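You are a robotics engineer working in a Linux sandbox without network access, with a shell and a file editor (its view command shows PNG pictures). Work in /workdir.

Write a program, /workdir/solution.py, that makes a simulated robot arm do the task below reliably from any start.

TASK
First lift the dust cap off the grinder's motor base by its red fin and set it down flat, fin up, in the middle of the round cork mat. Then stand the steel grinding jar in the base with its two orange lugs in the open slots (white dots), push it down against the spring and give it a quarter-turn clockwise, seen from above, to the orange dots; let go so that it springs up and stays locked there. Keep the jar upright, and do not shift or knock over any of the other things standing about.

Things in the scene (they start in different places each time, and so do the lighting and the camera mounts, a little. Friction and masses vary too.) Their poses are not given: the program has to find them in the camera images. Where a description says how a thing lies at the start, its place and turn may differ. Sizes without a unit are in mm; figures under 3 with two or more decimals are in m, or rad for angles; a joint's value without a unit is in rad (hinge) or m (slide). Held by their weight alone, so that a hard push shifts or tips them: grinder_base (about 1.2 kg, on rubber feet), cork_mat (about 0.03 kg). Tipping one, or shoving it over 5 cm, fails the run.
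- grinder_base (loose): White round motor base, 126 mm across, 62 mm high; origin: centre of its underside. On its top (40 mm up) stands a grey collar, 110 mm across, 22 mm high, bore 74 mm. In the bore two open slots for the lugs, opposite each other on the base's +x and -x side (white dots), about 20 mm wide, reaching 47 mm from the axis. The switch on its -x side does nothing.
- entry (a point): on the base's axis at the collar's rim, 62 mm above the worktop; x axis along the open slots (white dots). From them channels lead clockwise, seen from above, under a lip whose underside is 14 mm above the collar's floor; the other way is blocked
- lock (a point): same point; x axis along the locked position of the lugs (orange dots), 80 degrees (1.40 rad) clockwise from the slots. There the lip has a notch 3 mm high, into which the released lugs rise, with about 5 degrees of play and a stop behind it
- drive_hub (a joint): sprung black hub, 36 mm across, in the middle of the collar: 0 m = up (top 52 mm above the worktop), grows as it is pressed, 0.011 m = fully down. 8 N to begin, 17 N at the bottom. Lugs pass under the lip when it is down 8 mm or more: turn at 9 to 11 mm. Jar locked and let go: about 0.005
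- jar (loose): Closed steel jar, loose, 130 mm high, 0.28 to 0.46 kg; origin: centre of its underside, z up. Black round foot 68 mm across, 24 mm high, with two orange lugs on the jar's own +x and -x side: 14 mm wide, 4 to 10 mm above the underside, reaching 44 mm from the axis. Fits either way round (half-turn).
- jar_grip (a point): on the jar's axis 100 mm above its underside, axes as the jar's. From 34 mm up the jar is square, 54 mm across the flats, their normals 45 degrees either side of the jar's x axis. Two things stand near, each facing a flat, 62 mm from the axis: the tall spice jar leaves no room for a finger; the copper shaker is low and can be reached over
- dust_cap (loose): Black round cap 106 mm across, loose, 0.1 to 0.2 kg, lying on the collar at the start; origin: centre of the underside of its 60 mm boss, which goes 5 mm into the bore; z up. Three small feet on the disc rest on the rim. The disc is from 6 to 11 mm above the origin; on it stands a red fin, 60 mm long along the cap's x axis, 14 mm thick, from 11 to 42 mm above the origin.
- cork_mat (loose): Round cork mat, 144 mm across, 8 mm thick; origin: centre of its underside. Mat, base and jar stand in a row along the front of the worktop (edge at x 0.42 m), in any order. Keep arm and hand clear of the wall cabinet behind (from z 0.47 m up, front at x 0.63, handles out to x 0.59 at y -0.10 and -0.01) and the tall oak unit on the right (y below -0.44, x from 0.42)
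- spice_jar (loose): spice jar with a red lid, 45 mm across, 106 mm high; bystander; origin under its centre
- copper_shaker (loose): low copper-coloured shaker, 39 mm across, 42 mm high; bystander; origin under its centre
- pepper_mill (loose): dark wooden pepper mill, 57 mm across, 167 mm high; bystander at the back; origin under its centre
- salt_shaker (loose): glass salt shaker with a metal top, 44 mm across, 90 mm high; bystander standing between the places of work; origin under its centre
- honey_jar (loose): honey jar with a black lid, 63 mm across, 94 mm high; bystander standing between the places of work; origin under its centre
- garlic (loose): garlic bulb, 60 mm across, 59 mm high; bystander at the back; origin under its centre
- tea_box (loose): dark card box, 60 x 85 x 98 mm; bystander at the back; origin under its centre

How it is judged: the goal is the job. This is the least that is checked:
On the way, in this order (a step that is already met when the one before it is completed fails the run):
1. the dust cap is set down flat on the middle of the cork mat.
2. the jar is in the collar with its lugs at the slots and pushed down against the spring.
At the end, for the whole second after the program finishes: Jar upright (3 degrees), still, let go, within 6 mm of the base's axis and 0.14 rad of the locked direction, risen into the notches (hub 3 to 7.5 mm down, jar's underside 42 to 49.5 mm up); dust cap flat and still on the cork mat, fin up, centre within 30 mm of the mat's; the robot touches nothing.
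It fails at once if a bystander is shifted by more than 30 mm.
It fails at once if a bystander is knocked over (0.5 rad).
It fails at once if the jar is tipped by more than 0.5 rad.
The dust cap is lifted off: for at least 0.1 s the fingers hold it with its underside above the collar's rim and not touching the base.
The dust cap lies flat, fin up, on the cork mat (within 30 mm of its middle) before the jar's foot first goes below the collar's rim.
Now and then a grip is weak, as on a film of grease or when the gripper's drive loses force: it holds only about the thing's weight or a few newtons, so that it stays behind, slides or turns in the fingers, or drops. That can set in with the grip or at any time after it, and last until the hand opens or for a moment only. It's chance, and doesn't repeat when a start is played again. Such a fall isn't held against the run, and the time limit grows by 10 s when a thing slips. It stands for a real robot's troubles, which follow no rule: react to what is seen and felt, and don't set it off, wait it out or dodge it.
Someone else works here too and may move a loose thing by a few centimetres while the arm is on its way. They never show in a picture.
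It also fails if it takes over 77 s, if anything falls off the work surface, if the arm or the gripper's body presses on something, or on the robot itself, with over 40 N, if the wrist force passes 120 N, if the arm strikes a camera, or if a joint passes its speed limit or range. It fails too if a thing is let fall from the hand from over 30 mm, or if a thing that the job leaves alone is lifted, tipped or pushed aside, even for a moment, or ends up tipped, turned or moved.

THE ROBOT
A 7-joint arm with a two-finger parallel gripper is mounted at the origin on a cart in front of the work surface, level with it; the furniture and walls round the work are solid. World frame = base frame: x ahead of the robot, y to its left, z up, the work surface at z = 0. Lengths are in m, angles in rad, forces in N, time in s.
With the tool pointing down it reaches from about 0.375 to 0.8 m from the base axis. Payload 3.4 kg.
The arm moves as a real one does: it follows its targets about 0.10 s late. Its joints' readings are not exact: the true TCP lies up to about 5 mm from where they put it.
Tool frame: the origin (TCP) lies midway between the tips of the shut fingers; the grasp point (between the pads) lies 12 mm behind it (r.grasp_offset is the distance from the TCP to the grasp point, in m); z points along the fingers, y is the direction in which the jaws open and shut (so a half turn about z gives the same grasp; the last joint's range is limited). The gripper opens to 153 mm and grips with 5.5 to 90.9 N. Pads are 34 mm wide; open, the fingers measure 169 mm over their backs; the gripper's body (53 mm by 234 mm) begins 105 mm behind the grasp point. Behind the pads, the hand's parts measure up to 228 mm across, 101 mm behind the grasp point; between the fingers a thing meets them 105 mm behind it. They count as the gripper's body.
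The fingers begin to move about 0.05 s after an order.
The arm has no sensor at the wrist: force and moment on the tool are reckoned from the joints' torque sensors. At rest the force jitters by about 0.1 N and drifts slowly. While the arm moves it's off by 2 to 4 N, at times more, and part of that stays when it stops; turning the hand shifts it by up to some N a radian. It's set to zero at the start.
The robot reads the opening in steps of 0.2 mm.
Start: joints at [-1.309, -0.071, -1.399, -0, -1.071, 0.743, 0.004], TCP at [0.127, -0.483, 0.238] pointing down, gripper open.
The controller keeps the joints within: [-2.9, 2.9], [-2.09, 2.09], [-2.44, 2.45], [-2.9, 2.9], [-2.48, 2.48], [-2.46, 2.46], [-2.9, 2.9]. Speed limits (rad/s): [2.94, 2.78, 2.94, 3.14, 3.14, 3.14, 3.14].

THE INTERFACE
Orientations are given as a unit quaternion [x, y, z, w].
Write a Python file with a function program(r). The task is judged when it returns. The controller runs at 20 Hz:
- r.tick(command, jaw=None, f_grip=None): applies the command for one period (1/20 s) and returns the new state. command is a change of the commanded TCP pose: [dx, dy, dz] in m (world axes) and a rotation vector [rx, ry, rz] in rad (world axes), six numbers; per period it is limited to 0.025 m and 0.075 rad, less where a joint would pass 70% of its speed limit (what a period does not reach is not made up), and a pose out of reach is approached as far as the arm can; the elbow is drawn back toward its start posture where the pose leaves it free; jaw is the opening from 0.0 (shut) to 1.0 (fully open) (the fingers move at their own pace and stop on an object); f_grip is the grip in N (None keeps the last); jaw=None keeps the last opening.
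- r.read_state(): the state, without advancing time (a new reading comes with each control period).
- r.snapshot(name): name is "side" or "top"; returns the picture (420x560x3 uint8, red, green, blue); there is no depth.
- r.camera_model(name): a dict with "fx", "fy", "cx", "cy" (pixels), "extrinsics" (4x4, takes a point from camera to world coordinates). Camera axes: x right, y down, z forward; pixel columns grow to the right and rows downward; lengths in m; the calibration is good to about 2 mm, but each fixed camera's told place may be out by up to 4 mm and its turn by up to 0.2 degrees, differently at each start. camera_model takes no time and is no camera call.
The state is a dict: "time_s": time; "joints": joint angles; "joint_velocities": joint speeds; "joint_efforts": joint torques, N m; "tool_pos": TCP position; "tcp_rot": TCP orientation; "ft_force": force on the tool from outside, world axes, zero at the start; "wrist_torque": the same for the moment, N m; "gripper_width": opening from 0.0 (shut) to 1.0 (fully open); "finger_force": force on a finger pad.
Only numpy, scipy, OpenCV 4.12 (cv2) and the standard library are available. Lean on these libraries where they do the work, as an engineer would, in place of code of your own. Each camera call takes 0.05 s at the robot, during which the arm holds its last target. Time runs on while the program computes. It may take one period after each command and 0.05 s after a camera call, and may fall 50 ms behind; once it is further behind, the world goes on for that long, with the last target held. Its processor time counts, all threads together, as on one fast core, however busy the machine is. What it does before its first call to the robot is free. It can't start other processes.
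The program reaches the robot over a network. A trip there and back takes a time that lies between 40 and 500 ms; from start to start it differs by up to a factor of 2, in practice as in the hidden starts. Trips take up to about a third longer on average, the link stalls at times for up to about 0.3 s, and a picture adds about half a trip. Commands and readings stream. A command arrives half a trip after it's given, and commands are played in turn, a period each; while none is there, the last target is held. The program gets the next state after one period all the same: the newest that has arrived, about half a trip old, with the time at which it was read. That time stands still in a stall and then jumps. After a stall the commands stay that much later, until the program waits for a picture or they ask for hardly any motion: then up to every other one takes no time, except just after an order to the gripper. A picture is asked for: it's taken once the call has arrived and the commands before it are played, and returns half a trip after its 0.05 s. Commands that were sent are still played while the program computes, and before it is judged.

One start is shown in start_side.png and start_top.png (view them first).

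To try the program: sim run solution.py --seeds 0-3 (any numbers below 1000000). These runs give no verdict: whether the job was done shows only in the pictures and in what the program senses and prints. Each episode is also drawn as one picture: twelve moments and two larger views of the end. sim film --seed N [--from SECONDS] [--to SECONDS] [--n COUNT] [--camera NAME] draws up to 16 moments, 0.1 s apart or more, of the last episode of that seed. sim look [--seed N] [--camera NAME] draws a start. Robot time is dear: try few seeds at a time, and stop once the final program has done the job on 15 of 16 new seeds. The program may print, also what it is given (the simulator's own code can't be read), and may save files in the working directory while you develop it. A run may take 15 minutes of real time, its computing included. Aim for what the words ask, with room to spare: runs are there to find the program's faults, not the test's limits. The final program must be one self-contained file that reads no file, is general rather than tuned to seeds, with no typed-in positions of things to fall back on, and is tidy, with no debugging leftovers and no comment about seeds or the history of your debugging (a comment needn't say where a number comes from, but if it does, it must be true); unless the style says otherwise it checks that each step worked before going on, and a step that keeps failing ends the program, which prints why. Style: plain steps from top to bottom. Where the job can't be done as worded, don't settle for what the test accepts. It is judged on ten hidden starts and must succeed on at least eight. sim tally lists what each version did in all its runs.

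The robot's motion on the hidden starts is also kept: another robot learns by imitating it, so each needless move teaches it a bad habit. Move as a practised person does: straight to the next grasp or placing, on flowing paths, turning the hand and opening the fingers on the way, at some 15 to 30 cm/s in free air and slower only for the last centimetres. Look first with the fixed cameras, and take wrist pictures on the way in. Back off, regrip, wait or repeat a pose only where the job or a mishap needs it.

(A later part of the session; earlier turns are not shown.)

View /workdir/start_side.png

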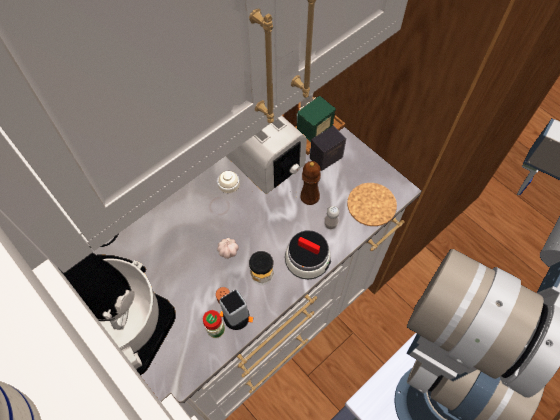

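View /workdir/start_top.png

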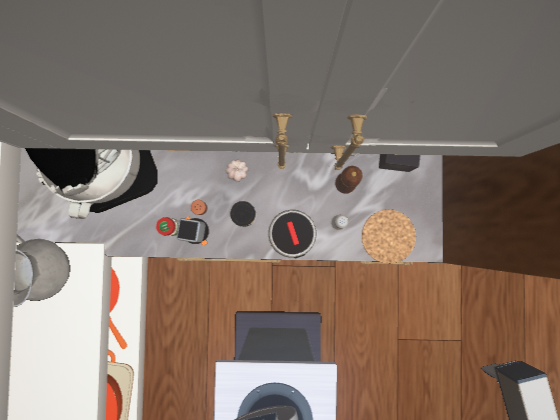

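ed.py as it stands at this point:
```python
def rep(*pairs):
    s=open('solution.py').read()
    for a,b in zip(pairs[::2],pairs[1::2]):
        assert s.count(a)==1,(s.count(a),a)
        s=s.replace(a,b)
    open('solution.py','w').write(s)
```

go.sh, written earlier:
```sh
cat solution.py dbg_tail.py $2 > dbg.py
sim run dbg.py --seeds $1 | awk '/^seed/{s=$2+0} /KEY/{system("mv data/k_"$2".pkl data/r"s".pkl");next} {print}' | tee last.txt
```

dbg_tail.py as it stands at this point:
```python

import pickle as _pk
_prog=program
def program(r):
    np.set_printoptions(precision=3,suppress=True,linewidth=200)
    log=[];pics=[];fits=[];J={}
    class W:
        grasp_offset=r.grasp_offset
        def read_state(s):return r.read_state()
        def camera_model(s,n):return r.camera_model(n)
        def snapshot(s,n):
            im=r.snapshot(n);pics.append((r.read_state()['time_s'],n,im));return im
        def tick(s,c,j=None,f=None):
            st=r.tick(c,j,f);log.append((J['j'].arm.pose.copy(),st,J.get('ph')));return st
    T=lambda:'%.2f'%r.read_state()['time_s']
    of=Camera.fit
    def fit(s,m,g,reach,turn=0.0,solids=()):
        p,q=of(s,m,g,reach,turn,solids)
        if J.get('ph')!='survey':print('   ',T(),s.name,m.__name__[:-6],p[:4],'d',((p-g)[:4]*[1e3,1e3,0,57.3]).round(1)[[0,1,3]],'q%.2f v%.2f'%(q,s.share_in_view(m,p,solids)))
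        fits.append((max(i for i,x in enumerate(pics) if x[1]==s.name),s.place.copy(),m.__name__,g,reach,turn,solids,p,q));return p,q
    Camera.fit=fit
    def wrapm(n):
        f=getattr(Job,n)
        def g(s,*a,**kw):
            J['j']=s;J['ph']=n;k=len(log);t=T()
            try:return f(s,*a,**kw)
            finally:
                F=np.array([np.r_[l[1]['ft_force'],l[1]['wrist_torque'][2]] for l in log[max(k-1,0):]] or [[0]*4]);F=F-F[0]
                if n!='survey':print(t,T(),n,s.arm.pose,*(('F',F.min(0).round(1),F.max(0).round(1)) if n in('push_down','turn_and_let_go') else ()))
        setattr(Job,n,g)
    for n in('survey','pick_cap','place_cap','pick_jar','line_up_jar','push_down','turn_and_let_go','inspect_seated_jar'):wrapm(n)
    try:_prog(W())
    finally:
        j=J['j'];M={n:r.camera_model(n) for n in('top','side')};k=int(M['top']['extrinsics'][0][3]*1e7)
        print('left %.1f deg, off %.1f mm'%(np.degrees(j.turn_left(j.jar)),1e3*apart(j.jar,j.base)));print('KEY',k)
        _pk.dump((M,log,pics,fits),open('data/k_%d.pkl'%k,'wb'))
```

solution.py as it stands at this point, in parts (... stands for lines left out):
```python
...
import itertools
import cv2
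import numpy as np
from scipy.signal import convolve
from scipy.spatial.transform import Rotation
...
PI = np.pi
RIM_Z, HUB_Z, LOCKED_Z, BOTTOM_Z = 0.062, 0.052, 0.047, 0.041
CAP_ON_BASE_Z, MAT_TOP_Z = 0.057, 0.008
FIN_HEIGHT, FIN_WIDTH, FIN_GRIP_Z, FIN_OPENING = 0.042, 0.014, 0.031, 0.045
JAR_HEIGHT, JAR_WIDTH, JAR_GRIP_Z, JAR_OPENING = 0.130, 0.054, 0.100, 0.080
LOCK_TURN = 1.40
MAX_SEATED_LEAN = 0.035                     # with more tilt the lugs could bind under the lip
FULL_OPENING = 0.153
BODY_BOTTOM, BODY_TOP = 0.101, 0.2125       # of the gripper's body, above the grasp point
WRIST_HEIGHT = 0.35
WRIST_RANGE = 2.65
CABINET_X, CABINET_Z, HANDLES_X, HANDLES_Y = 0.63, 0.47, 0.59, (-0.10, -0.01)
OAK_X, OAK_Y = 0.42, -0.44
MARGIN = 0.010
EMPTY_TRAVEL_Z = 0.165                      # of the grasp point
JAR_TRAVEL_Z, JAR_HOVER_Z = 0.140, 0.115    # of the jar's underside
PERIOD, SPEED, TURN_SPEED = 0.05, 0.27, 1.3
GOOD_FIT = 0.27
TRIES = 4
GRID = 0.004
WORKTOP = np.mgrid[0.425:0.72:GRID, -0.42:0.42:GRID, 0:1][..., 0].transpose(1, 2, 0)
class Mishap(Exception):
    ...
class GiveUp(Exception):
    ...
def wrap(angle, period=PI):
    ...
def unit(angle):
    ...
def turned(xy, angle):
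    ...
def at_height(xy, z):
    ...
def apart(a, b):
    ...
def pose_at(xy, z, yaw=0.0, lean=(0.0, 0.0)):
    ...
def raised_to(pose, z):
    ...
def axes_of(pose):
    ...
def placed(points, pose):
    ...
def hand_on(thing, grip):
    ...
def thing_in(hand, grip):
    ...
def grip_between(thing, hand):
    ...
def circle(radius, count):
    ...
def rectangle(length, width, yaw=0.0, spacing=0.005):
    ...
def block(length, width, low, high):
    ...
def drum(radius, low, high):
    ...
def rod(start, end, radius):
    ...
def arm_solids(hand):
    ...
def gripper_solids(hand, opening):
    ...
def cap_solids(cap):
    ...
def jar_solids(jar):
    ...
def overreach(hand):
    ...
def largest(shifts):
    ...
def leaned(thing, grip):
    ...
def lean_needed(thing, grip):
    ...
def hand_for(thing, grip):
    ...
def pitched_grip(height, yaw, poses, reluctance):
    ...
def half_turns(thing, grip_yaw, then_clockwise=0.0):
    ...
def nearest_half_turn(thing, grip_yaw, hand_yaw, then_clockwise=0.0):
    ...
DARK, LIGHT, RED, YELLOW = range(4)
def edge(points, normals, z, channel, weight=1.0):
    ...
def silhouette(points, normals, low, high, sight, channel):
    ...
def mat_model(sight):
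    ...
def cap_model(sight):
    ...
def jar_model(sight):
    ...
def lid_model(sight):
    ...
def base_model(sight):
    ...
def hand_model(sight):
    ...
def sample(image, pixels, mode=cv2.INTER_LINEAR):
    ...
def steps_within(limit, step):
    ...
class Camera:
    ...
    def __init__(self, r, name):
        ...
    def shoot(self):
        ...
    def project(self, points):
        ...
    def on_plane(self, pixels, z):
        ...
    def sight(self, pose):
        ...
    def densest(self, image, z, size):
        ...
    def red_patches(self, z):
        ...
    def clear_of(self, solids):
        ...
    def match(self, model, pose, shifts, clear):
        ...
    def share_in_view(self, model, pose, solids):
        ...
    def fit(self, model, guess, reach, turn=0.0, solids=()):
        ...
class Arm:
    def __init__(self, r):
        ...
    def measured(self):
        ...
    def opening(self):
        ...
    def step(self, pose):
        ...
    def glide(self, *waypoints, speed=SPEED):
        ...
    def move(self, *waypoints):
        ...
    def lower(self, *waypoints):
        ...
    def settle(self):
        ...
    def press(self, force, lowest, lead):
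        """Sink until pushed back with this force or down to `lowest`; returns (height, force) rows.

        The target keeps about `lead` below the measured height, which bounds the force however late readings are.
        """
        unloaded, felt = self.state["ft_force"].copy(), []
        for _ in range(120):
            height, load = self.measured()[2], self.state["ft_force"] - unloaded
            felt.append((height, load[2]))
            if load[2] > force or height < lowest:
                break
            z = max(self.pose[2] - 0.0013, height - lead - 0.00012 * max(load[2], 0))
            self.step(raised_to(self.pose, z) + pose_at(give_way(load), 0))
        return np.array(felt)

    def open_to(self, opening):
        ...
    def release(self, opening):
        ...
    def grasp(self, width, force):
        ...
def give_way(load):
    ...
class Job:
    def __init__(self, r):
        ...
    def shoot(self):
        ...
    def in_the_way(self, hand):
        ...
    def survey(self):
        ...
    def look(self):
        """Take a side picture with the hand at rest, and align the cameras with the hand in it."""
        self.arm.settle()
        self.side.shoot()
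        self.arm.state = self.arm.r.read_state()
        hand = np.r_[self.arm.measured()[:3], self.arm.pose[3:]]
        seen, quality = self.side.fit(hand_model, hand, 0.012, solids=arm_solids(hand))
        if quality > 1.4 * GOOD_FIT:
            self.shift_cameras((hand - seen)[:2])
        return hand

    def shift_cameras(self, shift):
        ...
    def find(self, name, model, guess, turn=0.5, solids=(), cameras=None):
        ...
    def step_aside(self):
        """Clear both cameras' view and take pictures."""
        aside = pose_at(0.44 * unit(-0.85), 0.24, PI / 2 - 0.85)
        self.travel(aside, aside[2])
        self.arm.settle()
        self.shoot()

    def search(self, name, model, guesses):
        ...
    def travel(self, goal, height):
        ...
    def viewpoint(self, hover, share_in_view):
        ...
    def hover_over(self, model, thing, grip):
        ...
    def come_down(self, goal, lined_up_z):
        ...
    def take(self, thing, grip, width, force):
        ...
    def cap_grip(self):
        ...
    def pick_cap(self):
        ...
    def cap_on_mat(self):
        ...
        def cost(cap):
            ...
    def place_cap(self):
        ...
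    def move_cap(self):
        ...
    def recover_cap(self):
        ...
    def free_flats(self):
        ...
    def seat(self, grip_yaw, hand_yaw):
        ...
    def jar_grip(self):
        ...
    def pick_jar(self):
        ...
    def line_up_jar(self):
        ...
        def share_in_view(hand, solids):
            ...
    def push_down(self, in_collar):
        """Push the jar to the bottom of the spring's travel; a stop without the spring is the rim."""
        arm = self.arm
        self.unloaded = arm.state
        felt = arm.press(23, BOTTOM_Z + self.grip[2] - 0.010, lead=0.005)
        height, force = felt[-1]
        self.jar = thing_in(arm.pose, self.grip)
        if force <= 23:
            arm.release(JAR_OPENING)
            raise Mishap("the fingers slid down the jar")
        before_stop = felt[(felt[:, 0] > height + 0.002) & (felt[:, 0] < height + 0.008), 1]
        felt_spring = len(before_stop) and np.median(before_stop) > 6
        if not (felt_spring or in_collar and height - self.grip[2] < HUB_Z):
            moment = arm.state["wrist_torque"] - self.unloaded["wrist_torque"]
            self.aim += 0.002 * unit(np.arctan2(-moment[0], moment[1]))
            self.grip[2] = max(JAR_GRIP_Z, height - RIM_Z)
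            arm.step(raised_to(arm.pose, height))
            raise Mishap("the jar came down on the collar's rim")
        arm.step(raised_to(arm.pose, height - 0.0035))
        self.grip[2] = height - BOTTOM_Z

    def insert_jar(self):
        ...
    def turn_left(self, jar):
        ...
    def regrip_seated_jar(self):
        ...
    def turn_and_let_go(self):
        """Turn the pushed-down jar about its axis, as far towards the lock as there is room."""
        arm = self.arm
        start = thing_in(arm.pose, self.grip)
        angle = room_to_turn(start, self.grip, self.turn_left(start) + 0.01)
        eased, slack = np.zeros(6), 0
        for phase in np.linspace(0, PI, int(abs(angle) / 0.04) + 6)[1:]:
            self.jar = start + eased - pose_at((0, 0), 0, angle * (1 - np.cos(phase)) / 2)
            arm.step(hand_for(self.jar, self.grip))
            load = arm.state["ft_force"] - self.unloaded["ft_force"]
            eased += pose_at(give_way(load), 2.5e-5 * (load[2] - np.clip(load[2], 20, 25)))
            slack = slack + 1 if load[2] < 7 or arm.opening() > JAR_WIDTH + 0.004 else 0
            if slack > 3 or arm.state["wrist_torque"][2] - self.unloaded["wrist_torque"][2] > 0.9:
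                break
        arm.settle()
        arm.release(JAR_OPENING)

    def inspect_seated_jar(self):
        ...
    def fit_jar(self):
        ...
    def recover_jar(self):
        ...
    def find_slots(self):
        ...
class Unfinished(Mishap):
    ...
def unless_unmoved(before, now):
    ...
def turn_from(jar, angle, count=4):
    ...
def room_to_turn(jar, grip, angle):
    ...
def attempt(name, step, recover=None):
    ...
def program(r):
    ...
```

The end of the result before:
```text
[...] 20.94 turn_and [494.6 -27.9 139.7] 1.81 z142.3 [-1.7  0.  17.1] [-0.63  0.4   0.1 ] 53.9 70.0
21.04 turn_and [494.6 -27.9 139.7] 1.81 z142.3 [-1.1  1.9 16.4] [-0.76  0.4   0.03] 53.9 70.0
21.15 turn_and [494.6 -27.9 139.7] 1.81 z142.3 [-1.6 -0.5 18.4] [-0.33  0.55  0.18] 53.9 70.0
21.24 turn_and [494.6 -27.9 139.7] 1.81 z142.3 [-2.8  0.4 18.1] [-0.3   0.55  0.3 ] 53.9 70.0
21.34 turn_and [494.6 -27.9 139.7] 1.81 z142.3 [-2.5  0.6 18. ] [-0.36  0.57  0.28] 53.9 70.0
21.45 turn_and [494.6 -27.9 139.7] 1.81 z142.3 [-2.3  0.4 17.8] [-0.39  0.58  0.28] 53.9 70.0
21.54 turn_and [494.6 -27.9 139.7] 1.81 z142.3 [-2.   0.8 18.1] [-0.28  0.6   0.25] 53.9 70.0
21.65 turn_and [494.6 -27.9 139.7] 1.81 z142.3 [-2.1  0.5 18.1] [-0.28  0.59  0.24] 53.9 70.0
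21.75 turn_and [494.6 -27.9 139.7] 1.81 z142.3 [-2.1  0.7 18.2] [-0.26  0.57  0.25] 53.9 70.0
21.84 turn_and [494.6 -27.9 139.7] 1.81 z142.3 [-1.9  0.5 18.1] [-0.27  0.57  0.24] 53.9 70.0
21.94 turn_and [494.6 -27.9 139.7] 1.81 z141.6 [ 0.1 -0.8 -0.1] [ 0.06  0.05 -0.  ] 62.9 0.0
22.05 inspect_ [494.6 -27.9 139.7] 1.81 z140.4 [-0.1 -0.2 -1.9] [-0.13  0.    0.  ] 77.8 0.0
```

```bash
cd /workdir; cat > t7.py <<'E'
import pickle,sys
from solution import *
np.set_printoptions(precision=1,suppress=True,linewidth=200)
class R: grasp_offset=.0115
for seed in sys.argv[1:]:
    M,log,pics,fits=pickle.load(open(f'data/r{seed}.pkl','rb'))
    a=Arm.__new__(Arm);a.r=R
    L=[l for l in log if l[2] in('push_down','turn_and_let_go')];c0=L[0][0]
    for c,s,ph in L[4::7]:
        a.state=s;m=a.measured();print(seed,ph[:4],'cmd',(c-c0)[:2]*1e3,'meas',(m-c0)[:3]*1e3,'dyaw %.1f'%(wrap(m[3]-c[3])*57),(m-c)[4:]*1e3,s['ft_force']-L[0][1]['ft_force'],'%.2f'%(s['wrist_torque'][2]),'%.2f'%s['joint_efforts'][6])
E
python3 t7.py 0 1 2 3
```

```text
0 push cmd [0. 0.] meas [ 1.4 -0.8 -0.2] dyaw -0.0 [-3.7 -0.5] [-1.3  1.1 -2.3] -0.66 -0.81
0 push cmd [0. 0.] meas [ 0.4 -0.5 -6.9] dyaw -0.0 [-1.6 -1. ] [0.4 0.2 1.6] -0.65 -0.74
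0 push cmd [0. 0.] meas [  0.1  -0.5 -13.8] dyaw -0.0 [-0.8 -1.2] [ 0.4 -1.2  7. ] -0.66 -0.80
0 push cmd [0. 0.] meas [  0.1  -0.5 -18.7] dyaw 0.0 [-1.  -1.1] [-2.1  2.7 11.4] -0.53 -0.69
0 push cmd [0. 0.] meas [  0.2  -0.5 -24.6] dyaw -0.0 [-1.2 -1.1] [-5.6  1.2 43.6] -0.56 -0.77
0 turn cmd [-0.4 -0. ] meas [  0.3  -0.5 -24.3] dyaw 2.3 [ 0.1 -1.8] [-5.6  0.7 17.8] -0.61 -0.56
0 turn cmd [-0.3 -0.2] meas [  0.9  -1.  -24.2] dyaw 6.0 [ 0.3 -3. ] [-1.2  2.7 17.6] -0.48 -0.37
0 turn cmd [-0.  -0.6] meas [  1.3  -1.3 -24.4] dyaw 8.1 [-0.6 -4.8] [-1.5  6.  18. ] -0.40 -0.26
0 turn cmd [ 0.1 -0.9] meas [  1.6  -1.6 -24.5] dyaw 7.8 [-3.2 -4.9] [-0.3  6.4 17.5] -0.30 -0.14
0 turn cmd [ 0.1 -0.6] meas [  1.8  -1.8 -24.6] dyaw 5.2 [-5.3 -2.4] [-1.3  9.8 19. ] -0.30 -0.18
0 turn cmd [0.1 0.4] meas [  2.   -1.2 -24.7] dyaw 1.1 [-5.5  1.5] [-1.6  8.7 19.5] -0.32 -0.18
0 turn cmd [0.1 0.4] meas [  2.   -1.1 -24.7] dyaw 0.0 [-5.4  2.6] [-1.6  9.5 20.9] -0.31 -0.15
0 turn cmd [0.1 0.4] meas [  2.   -1.1 -24.7] dyaw 0.0 [-5.5  2.6] [-1.4  9.7 20.8] -0.30 -0.16
1 push cmd [0. 0.] meas [ 1.3 -1.1 -0.1] dyaw -0.0 [-3.8  2.7] [-1.1 -0.4  2.7] -0.01 0.10
1 push cmd [0. 0.] meas [ 0.3 -0.4 -7. ] dyaw -0.0 [-1.4  1.3] [ 1.  -1.3  2.3] -0.16 -0.03
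1 push cmd [0. 0.] meas [  0.2  -0.4 -14.1] dyaw -0.0 [-1.   1.1] [ 1.7 -0.3  8. ] -0.29 -0.15
1 push cmd [0. 0.] meas [  0.4  -0.6 -20.1] dyaw -0.0 [-1.8  1.7] [-0.2  2.9 13. ] -0.26 -0.14
1 push cmd [0. 0.] meas [  0.6  -0.7 -25.1] dyaw -0.0 [-2.4  2.1] [-2.4  1.3 28.3] -0.20 -0.06
1 turn cmd [-0.5 -0.1] meas [  0.8  -1.  -25.1] dyaw 2.3 [-4.5  1.8] [-5.1  3.2 27.3] -0.02 0.14
1 turn cmd [-1.  -0.3] meas [  0.4  -1.3 -25.1] dyaw 6.7 [-8.3  1.2] [-1.   1.3 19.8] -0.14 0.06
1 turn cmd [-1.7 -0.4] meas [ -0.1  -1.4 -25.1] dyaw 8.6 [-9.8  2.8] [-4.5  2.2 23.7] 0.18 0.35
1 turn cmd [-2.5 -0.2] meas [ -0.6  -1.4 -25.1] dyaw 8.3 [-9.3  5.3] [-4.1 -0.3 22.9] 0.14 0.32
1 turn cmd [-3.3  0. ] meas [ -1.3  -1.4 -25. ] dyaw 5.2 [-6.3  6.1] [-6.2 -1.8 23.3] 0.17 0.37
1 turn cmd [-4.1  0.2] meas [ -1.8  -1.2 -25. ] dyaw 1.3 [-3.7  5.6] [-6.5 -0.8 23.6] 0.44 0.57
1 turn cmd [-4.1  0.2] meas [ -2.4  -1.2 -25. ] dyaw 0.1 [-2.4  4.9] [-6.4 -0.6 23. ] 0.49 0.67
1 turn cmd [-4.1  0.2] meas [ -2.4  -1.2 -25. ] dyaw 0.1 [-2.4  4.9] [-6.5 -1.1 23.3] 0.47 0.61
2 push cmd [0. 0.] meas [ 1.5 -0.5  0. ] dyaw 0.0 [-3.6 -1.2] [1.  0.9 2.8] -0.10 -0.18
2 push cmd [0. 0.] meas [ 0.4 -0.4 -7.3] dyaw 0.0 [-0.7 -1.4] [0.9 0.4 2.9] -0.06 -0.19
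2 push cmd [0. 0.] meas [  0.2  -0.4 -14.6] dyaw -0.0 [-0.4 -1.4] [-0.7  2.  11.5] -0.14 -0.28
2 push cmd [0. 0.] meas [  0.3  -0.4 -21.2] dyaw -0.0 [-0.7 -1.4] [-0.4 -0.6 17.6] 0.04 -0.12
2 turn cmd [-0. -0.] meas [  0.4  -0.5 -25. ] dyaw 0.1 [-1.  -1.3] [-8.7  3.2 52. ] -0.19 -0.31
2 turn cmd [-0.6 -0. ] meas [  1.   -0.6 -24.8] dyaw 5.9 [-2.8 -1.2] [-0.2 -0.5 18.6] 0.01 0.19
2 turn cmd [-1.2  0.1] meas [  1.3  -0.8 -23.9] dyaw 11.3 [-4.7 -0.8] [ 1.9 -0.1 17.8] -0.04 0.10
2 turn cmd [-1.8  0.5] meas [  0.9  -0.9 -24.3] dyaw 14.0 [-5.4 -0.5] [ 0.3 -0.  18.3] 0.05 0.19
2 turn cmd [-2.1  0.9] meas [  0.4  -1.  -24.7] dyaw 11.6 [-5.9 -0.1] [ 1.4 -1.2 20.8] 0.07 0.20
2 turn cmd [-2.3  1.3] meas [  0.3  -0.6 -24.7] dyaw 6.7 [-6.5  0.4] [ 1.   0.  22.2] 0.06 0.17
2 turn cmd [-2.3  1.4] meas [  0.2  -0.3 -24.7] dyaw 0.4 [-6.6  0.6] [ 1.  -0.8 24.3] 0.18 0.27
2 turn cmd [-2.3  1.4] meas [  0.1  -0.2 -24.7] dyaw -0.0 [-6.5  0.6] [ 0.4  0.4 23.9] 0.25 0.38
2 turn cmd [-2.3  1.4] meas [  0.1  -0.2 -24.7] dyaw -0.0 [-6.5  0.6] [ 0.7  0.2 23.9] 0.24 0.38
3 push cmd [0. 0.] meas [ 1.3 -1.1 -0.1] dyaw -0.0 [-4.   1.4] [-2.2  2.9  1.8] -0.03 -0.13
3 push cmd [0. 0.] meas [ 0.2 -0.5 -7.5] dyaw -0.0 [-1.7  0.2] [0.3 1.4 0.2] 0.04 -0.10
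3 push cmd [0. 0.] meas [  0.2  -0.5 -14.6] dyaw -0.0 [-1.4  0.1] [-1.   3.3  9.2] 0.07 -0.13
3 push cmd [0. 0.] meas [  0.4  -0.7 -21.6] dyaw -0.0 [-2.1  0.5] [-2.8  3.3 15.4] 0.13 -0.13
3 turn cmd [ 0. -0.] meas [  1.4  -0.9 -24.7] dyaw 0.5 [-4.2  0.2] [-4.6  3.6 32.3] 0.26 0.16
3 turn cmd [ 0.1 -0.5] meas [  1.6  -1.5 -24.6] dyaw 3.4 [-3.4 -6.5] [-6.2  4.8 18.8] 0.07 0.09
3 turn cmd [-0.  -1.5] meas [  1.6  -2.5 -24.7] dyaw 6.1 [ -7.  -11.1] [-2.6  1.6 17.7] 0.11 0.28
3 turn cmd [-0.5 -2.6] meas [  1.5  -3.8 -24.8] dyaw 6.1 [-12.5  -8.1] [-3.   1.2 14.6] 0.11 0.29
3 turn cmd [-1.3 -3.4] meas [  1.3  -4.8 -25. ] dyaw 5.3 [-15.8  -2.9] [-1.5  1.8 17.8] 0.06 0.21
3 turn cmd [-1.8 -3.7] meas [  0.8  -5.2 -25.1] dyaw 2.4 [-11.   2.] [-2.9  3.4 18.5] 0.05 0.22
3 turn cmd [-1.9 -3.7] meas [  0.1  -5.  -25.1] dyaw 0.1 [-5.3  3.3] [-5.1  4.6 22.3] 0.25 0.49
3 turn cmd [-1.9 -3.7] meas [  0.1  -5.  -25.1] dyaw 0.1 [-5.3  3.3] [-4.9  4.6 21.8] 0.26 0.53
3 turn cmd [-1.9 -3.7] meas [ -0.   -5.  -25.5] dyaw 0.0 [-5.   3.2] [-0.8  3.   2.6] 0.07 0.19
```

```bash
cd /workdir; python3 - <<'E'
from ed import rep
rep("""                break
        arm.settle()
        arm.release(JAR_OPENING)
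""","""                break
        if self.turn_left(self.jar) < 0.1:
            self.ease_into_notches()
        else:
            arm.settle()
        arm.release(JAR_OPENING)

    def ease_into_notches(self):
        \"\"\"Ease off and feel the spring lift the jar past the lip; turn on a little if it does not.\"\"\"
        arm = self.arm
        tilt = np.linalg.norm(thing_in(arm.pose, self.grip)[4:])
        past_lip = BOTTOM_Z + self.grip[2] + 0.004 - 0.06 * tilt
        for further in (0.0, 0.03, 0.03):
            arm.move(pose_at(arm.pose, past_lip, arm.pose[3] - further, arm.pose[4:]))
            for _ in range(10):
                arm.step(arm.pose)
                if arm.measured()[2] > past_lip and arm.state["ft_force"][2] > self.unloaded["ft_force"][2] + 5:
                    return
        print("the jar was not felt to rise into the notches")
""",
"2.5e-5 * (load[2] - np.clip(load[2], 20, 25))","np.clip(2e-5 * (load[2] - 22), -6e-5, 6e-5)",
"height - 0.0035))","height - 0.003))",
"self.pose[2] - 0.0013","self.pose[2] - 0.0011")
E
python3 - <<'E'
s=open('dbg_tail.py').read()
s=s.replace("    try:_prog(W())\n","""    try:
        _prog(W());j=J['j'];a=j.arm;J['ph']='probe'
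        if PROBE and apart(j.jar,j.base)<.01:
            h=hand_for(j.jar,pose_at((0,0),.147,a.pose[3]-j.jar[3]));a.open_to(0);a.move(raised_to(h,.21));a.settle();a.move(h);a.settle()
            f=a.press(26,.17,.003);print('PROBE underside at %.1f mm'%(41+1e3*(f[f[:,1]>7][0,0]-f[-1,0])))
""").replace("import pickle as _pk","import pickle as _pk\nPROBE=True")
open('dbg_tail.py','w').write(s)
E
bash go.sh 4-9 | grep -v -e ' hand ' -e drawn
```

```text
seed 4: ran (27.22 s, 0.66 s of it while the program computed)
  peaks (forces smoothed over 0.04 s; joint_speed as a share of its limit): {'wrist_N': 42.54, 'joint_speed': 0.49}
  printed:
        3.46 side cap [ 0.499 -0.041  0.057  0.063] d [ 0.2  2.8 -4.6] q0.47 v0.68
    0.49 4.81 pick_cap [ 0.499 -0.041  0.088  1.713  0.     0.   ]
        7.13 side mat [0.524 0.255 0.    0.   ] d [-0.2  1.   0. ] q0.49 v0.64
        9.53 side cap [ 0.523  0.257  0.008 -0.062] d [-0.2  2.   2.6] q0.51 v0.54
    4.81 9.53 place_cap [0.524 0.255 0.038 1.463 0.    0.   ]
        9.67 top base [ 0.498 -0.042  0.    -0.52 ] d [ -0.8  -1.1 -29.8] q0.59 v1.00
        13.22 side jar [ 0.504 -0.307  0.     3.714] d [-1.   3.3  0. ] q0.61 v0.62
    9.67 14.36 pick_jar [ 0.504 -0.307  0.1    2.929  0.008  0.039]
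        17.08 side jar [ 0.498 -0.041  0.116  2.622] d [0.1 1.2 0. ] q0.50 v0.62
        17.14 side base [ 0.497 -0.041  0.    -0.52 ] d [-0.8  0.6  0. ] q0.67 v0.85
    14.36 17.14 line_up_jar [ 0.498 -0.042  0.215  1.836  0.039  0.01 ]
    17.95 19.45 push_down [ 0.497 -0.041  0.139  1.836  0.039  0.01 ] F [-5.5 -3.1 -1.5 -0.2] [ 2.7  2.9 49.5  0. ]
    19.45 22.05 turn_and_let_go [ 0.497 -0.041  0.146  0.426  0.017 -0.036] F [ -2.8  -7.4 -45.3   0. ] [4.1 0.  0.2 0.7]
        23.12 side lid [ 0.499 -0.041  0.047  1.222] d [2.3 0.5 0.6] q0.64 v1.00
    22.05 23.12 inspect_seated_jar [ 0.497 -0.041  0.213  0.426  0.017 -0.036]
    done: the cap is on the mat and the jar is locked
    PROBE underside at 45.9 mm
    left -0.0 deg, off 1.6 mm
seed 5: ran (30.87 s, 0.72 s of it while the program computed)
  peaks (forces smoothed over 0.04 s; joint_speed as a share of its limit): {'wrist_N': 47.62, 'joint_speed': 0.35}
  printed:
        4.71 side cap [ 0.504  0.237  0.057 -0.9  ] d [-1.9  0.3 -1.4] q0.63 v0.71
    0.80 5.96 pick_cap [0.504 0.237 0.088 0.696 0.    0.   ]
        9.17 side mat [ 0.486 -0.283  0.     0.   ] d [0.2 3.1 0. ] q0.49 v0.72
        12.84 side cap [ 0.487 -0.281  0.008 -0.865] d [1.  1.9 0.6] q0.63 v0.77
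    5.96 12.84 place_cap [ 0.486 -0.283  0.039  0.696  0.     0.   ]
        12.98 top base [ 0.506  0.241  0.    -0.73 ] d [  1.7   3.7 -41.8] q0.60 v1.00
        16.50 side jar [ 0.567 -0.053  0.     2.444] d [-3.   3.3  0.6] q0.65 v0.78
    12.98 17.64 pick_jar [ 0.562 -0.053  0.1    3.219 -0.054  0.   ]
        20.05 side jar [0.504 0.239 0.116 2.412] d [-1.  -0.5  0. ] q0.51 v0.50
        20.13 side base [ 0.503  0.237  0.    -0.74 ] d [-3.  -3.7 -0.6] q0.67 v0.57
    17.64 20.13 line_up_jar [ 0.506  0.241  0.215  3.197 -0.     0.004]
    20.93 22.68 push_down [ 0.503  0.238  0.138  3.197 -0.     0.004] F [-9.9 -0.8 -1.3 -0.4] [ 3.   2.9 47.   0.5]
    22.68 25.38 turn_and_let_go [0.502 0.237 0.145 1.787 0.004 0.001] F [ -1.7  -4.5 -42.9  -0.5] [9.9 2.9 4.8 0.7]
        26.52 side lid [0.506 0.235 0.047 1.037] d [ 4.4 -2.   2. ] q0.57 v0.60
    25.38 26.52 inspect_seated_jar [0.502 0.237 0.212 1.787 0.004 0.001]
    done: the cap is on the mat and the jar is locked
    PROBE underside at 47.0 mm
    left 1.4 deg, off 3.8 mm
seed 6: ran (30.19 s, 0.7 s of it while the program computed)
  peaks (forces smoothed over 0.04 s; joint_speed as a share of its limit): {'wrist_N': 32.17, 'joint_speed': 0.35}
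  printed:
        4.42 side cap [ 0.52   0.152  0.057 -0.71 ] d [-2.7  1.7 -1.4] q0.64 v0.84
    0.58 5.66 pick_cap [ 0.52   0.152  0.088  0.886 -0.062  0.051]
        8.57 side mat [ 0.503 -0.314  0.     0.   ] d [-0.8  4.7  0. ] q0.44 v0.72
        11.21 side cap [ 0.505 -0.312  0.008 -0.655] d [1.4 2.5 1.7] q0.57 v0.61
    5.66 11.21 place_cap [ 0.503 -0.314  0.039  0.886 -0.062  0.051]
        11.36 top base [ 0.521  0.157  0.    -0.265] d [  1.2   4.8 -15.2] q0.56 v1.00
        13.99 side jar [0.49  0.02  0.    1.784] d [-2.7  3.   0. ] q0.68 v0.82
    11.36 15.30 pick_jar [0.49  0.02  0.1   0.999 0.    0.   ]
        17.80 side jar [0.523 0.156 0.116 2.877] d [2.2 0.3 0. ] q0.52 v0.57
        17.88 side base [ 0.518  0.154  0.    -0.275] d [-2.5 -2.5 -0.6] q0.71 v0.81
    15.30 17.88 line_up_jar [0.521 0.157 0.215 2.091 0.    0.   ]
    18.68 20.43 push_down [0.517 0.153 0.138 2.091 0.    0.   ] F [-6.5 -0.9 -1.4 -0.3] [ 1.9  2.6 32.2  0.2]
    the jar was not felt to rise into the notches
    20.43 24.82 turn_and_let_go [0.517 0.156 0.145 0.621 0.    0.   ] F [  0.   -1.4 -35.   -1.4] [11.2  6.2  0.1  0.1]
        26.01 side lid [0.519 0.154 0.047 1.412] d [ 1.   0.3 -3.2] q0.66 v0.97
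    24.82 26.01 inspect_seated_jar [0.517 0.156 0.212 0.681 0.    0.   ]
    done: the cap is on the mat and the jar is locked
    PROBE underside at 47.2 mm
    left -3.7 deg, off 0.9 mm
seed 7: stopped at 12.95 s: the arm or the gripper's body pressed on something with over 40 N (gripper body/arm wrist3 on stand_mixer_c17) (12.95 s, 0.58 s of it while the program computed)
  peaks (forces smoothed over 0.04 s; joint_speed as a share of its limit): {'wrist_N': 46.77, 'joint_speed': 0.23}
  printed:
        3.76 side cap [ 0.49  -0.025  0.057  1.225] d [-1.7  1.   0.9] q0.52 v0.60
    0.63 5.01 pick_cap [ 0.49  -0.025  0.088  2.781  0.    -0.   ]
        7.03 side mat [ 0.503 -0.302  0.     0.   ] d [-1.4  3.3  0. ] q0.42 v0.73
        9.53 side cap [ 0.503 -0.301  0.008  1.29 ] d [-0.2  0.8  4.6] q0.41 v0.41
    5.01 9.53 place_cap [ 0.503 -0.302  0.039  2.781  0.    -0.   ]
        9.68 top base [ 0.489 -0.021  0.     0.52 ] d [-0.5  3.3 29.8] q0.60 v1.00
    Exception ignored in: <_io.TextIOWrapper mode='rw' encoding='UTF-8'>
    Traceback (most recent call last):
    BrokenPipeError: [Errno 32] Broken pipe
seed 8: ran (26.75 s, 0.61 s of it while the program computed)
  peaks (forces smoothed over 0.04 s; joint_speed as a share of its limit): {'wrist_N': 43.19, 'joint_speed': 0.35}; upsets: ['cork_mat was moved 16 mm at 6.8 s']
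  printed:
        3.05 side cap [ 0.487 -0.301  0.057 -0.535] d [-0.8  8.9  1.4] q0.49 v0.89
    0.50 4.30 pick_cap [ 0.487 -0.301  0.088  1.011  0.     0.   ]
        7.47 side mat [0.5   0.257 0.    0.   ] d [ 6.9 17.3  0. ] q0.50 v0.66
        10.14 side cap [ 0.502  0.26   0.008 -0.605] d [ 1.4  2.5 -2.6] q0.56 v0.57
    4.30 10.14 place_cap [0.5   0.257 0.039 1.011 0.    0.   ]
        10.28 top base [ 0.485 -0.305  0.    -0.2  ] d [ -1.5  -3.5 -11.5] q0.62 v1.00
        12.79 side jar [ 0.465 -0.039  0.    -0.07 ] d [-1.   7.  -0.6] q0.67 v0.79
    10.28 13.98 pick_jar [ 0.465 -0.039  0.1    0.725  0.     0.   ]
        16.33 side jar [ 0.486 -0.3    0.116 -0.2  ] d [0.8 3.8 0. ] q0.52 v0.86
        16.40 side base [ 0.485 -0.302  0.    -0.2  ] d [-0.2  2.5  0. ] q0.62 v0.78
    13.98 16.40 line_up_jar [ 0.485 -0.304  0.215  0.585  0.     0.004]
    17.20 18.94 push_down [ 0.487 -0.304  0.139  0.585  0.     0.003] F [-6.6 -1.4 -0.9 -0.2] [ 2.9  4.6 45.4  0.2]
    18.94 21.69 turn_and_let_go [ 0.483 -0.303  0.146 -0.825  0.     0.001] F [ -0.7  -3.9 -44.3  -0.6] [6.9 3.4 0.9 0.2]
        22.79 side lid [ 0.485 -0.303  0.047 -1.645] d [-0.2 -0.8 -2. ] q0.48 v0.41
    21.69 22.79 inspect_seated_jar [ 0.483 -0.303  0.213 -0.825  0.     0.001]
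    done: the cap is on the mat and the jar is locked
    PROBE underside at 47.0 mm
    left -2.6 deg, off 0.7 mm
seed 9: ran (26.66 s, 0.66 s of it while the program computed)
  peaks (forces smoothed over 0.04 s; joint_speed as a share of its limit): {'wrist_N': 46.92, 'joint_speed': 0.55}; upsets: ['cork_mat was moved 22 mm at 6.1 s']
  printed:
        3.51 side cap [ 0.499 -0.022  0.057  1.07 ] d [-5.2  0.   6.3] q0.46 v0.73
    0.54 4.86 pick_cap [ 0.499 -0.022  0.088  2.531  0.     0.   ]
        6.83 side mat [ 0.465 -0.314  0.     0.   ] d [-21.9  -9.    0. ] q0.44 v0.71
        9.27 side cap [ 0.464 -0.313  0.008  0.91 ] d [-1.4  0.6 -2.9] q0.44 v0.34
    4.86 9.27 place_cap [ 0.465 -0.313  0.04   2.531  0.     0.026]
        9.41 top base [ 0.499 -0.02   0.     0.665] d [-0.2  2.7 38.1] q0.56 v1.00
        12.69 side jar [0.506 0.215 0.    2.507] d [-2.2 -4.8  0.6] q0.63 v0.84
    9.41 13.89 pick_jar [0.506 0.215 0.1   1.711 0.    0.   ]
        16.53 side jar [ 0.5   -0.023  0.116  3.807] d [ 1.4 -3.3  0. ] q0.48 v0.60
        16.58 side base [ 0.498 -0.022  0.     0.68 ] d [-0.8 -2.7  0.9] q0.68 v0.81
    13.89 16.58 line_up_jar [ 0.499 -0.02   0.215  3.021  0.     0.   ]
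    17.43 19.08 push_down [ 0.499 -0.019  0.139  3.021  0.     0.   ] F [-9.1 -2.3 -2.6 -0.1] [ 0.7  2.3 48.6  0.2]
    19.08 21.78 turn_and_let_go [ 0.501 -0.022  0.146  1.611  0.     0.   ] F [ -0.8  -0.3 -47.9  -0.2] [13.5  4.3  0.6  0.3]
        22.89 side lid [ 0.502 -0.02   0.047  2.422] d [4.5 2.7 1.4] q0.56 v0.56
    21.78 22.89 inspect_seated_jar [ 0.501 -0.022  0.213  1.611  0.     0.   ]
    done: the cap is on the mat and the jar is locked
    PROBE underside at 46.9 mm
    left 0.9 deg, off 5.0 mm
6 run
```

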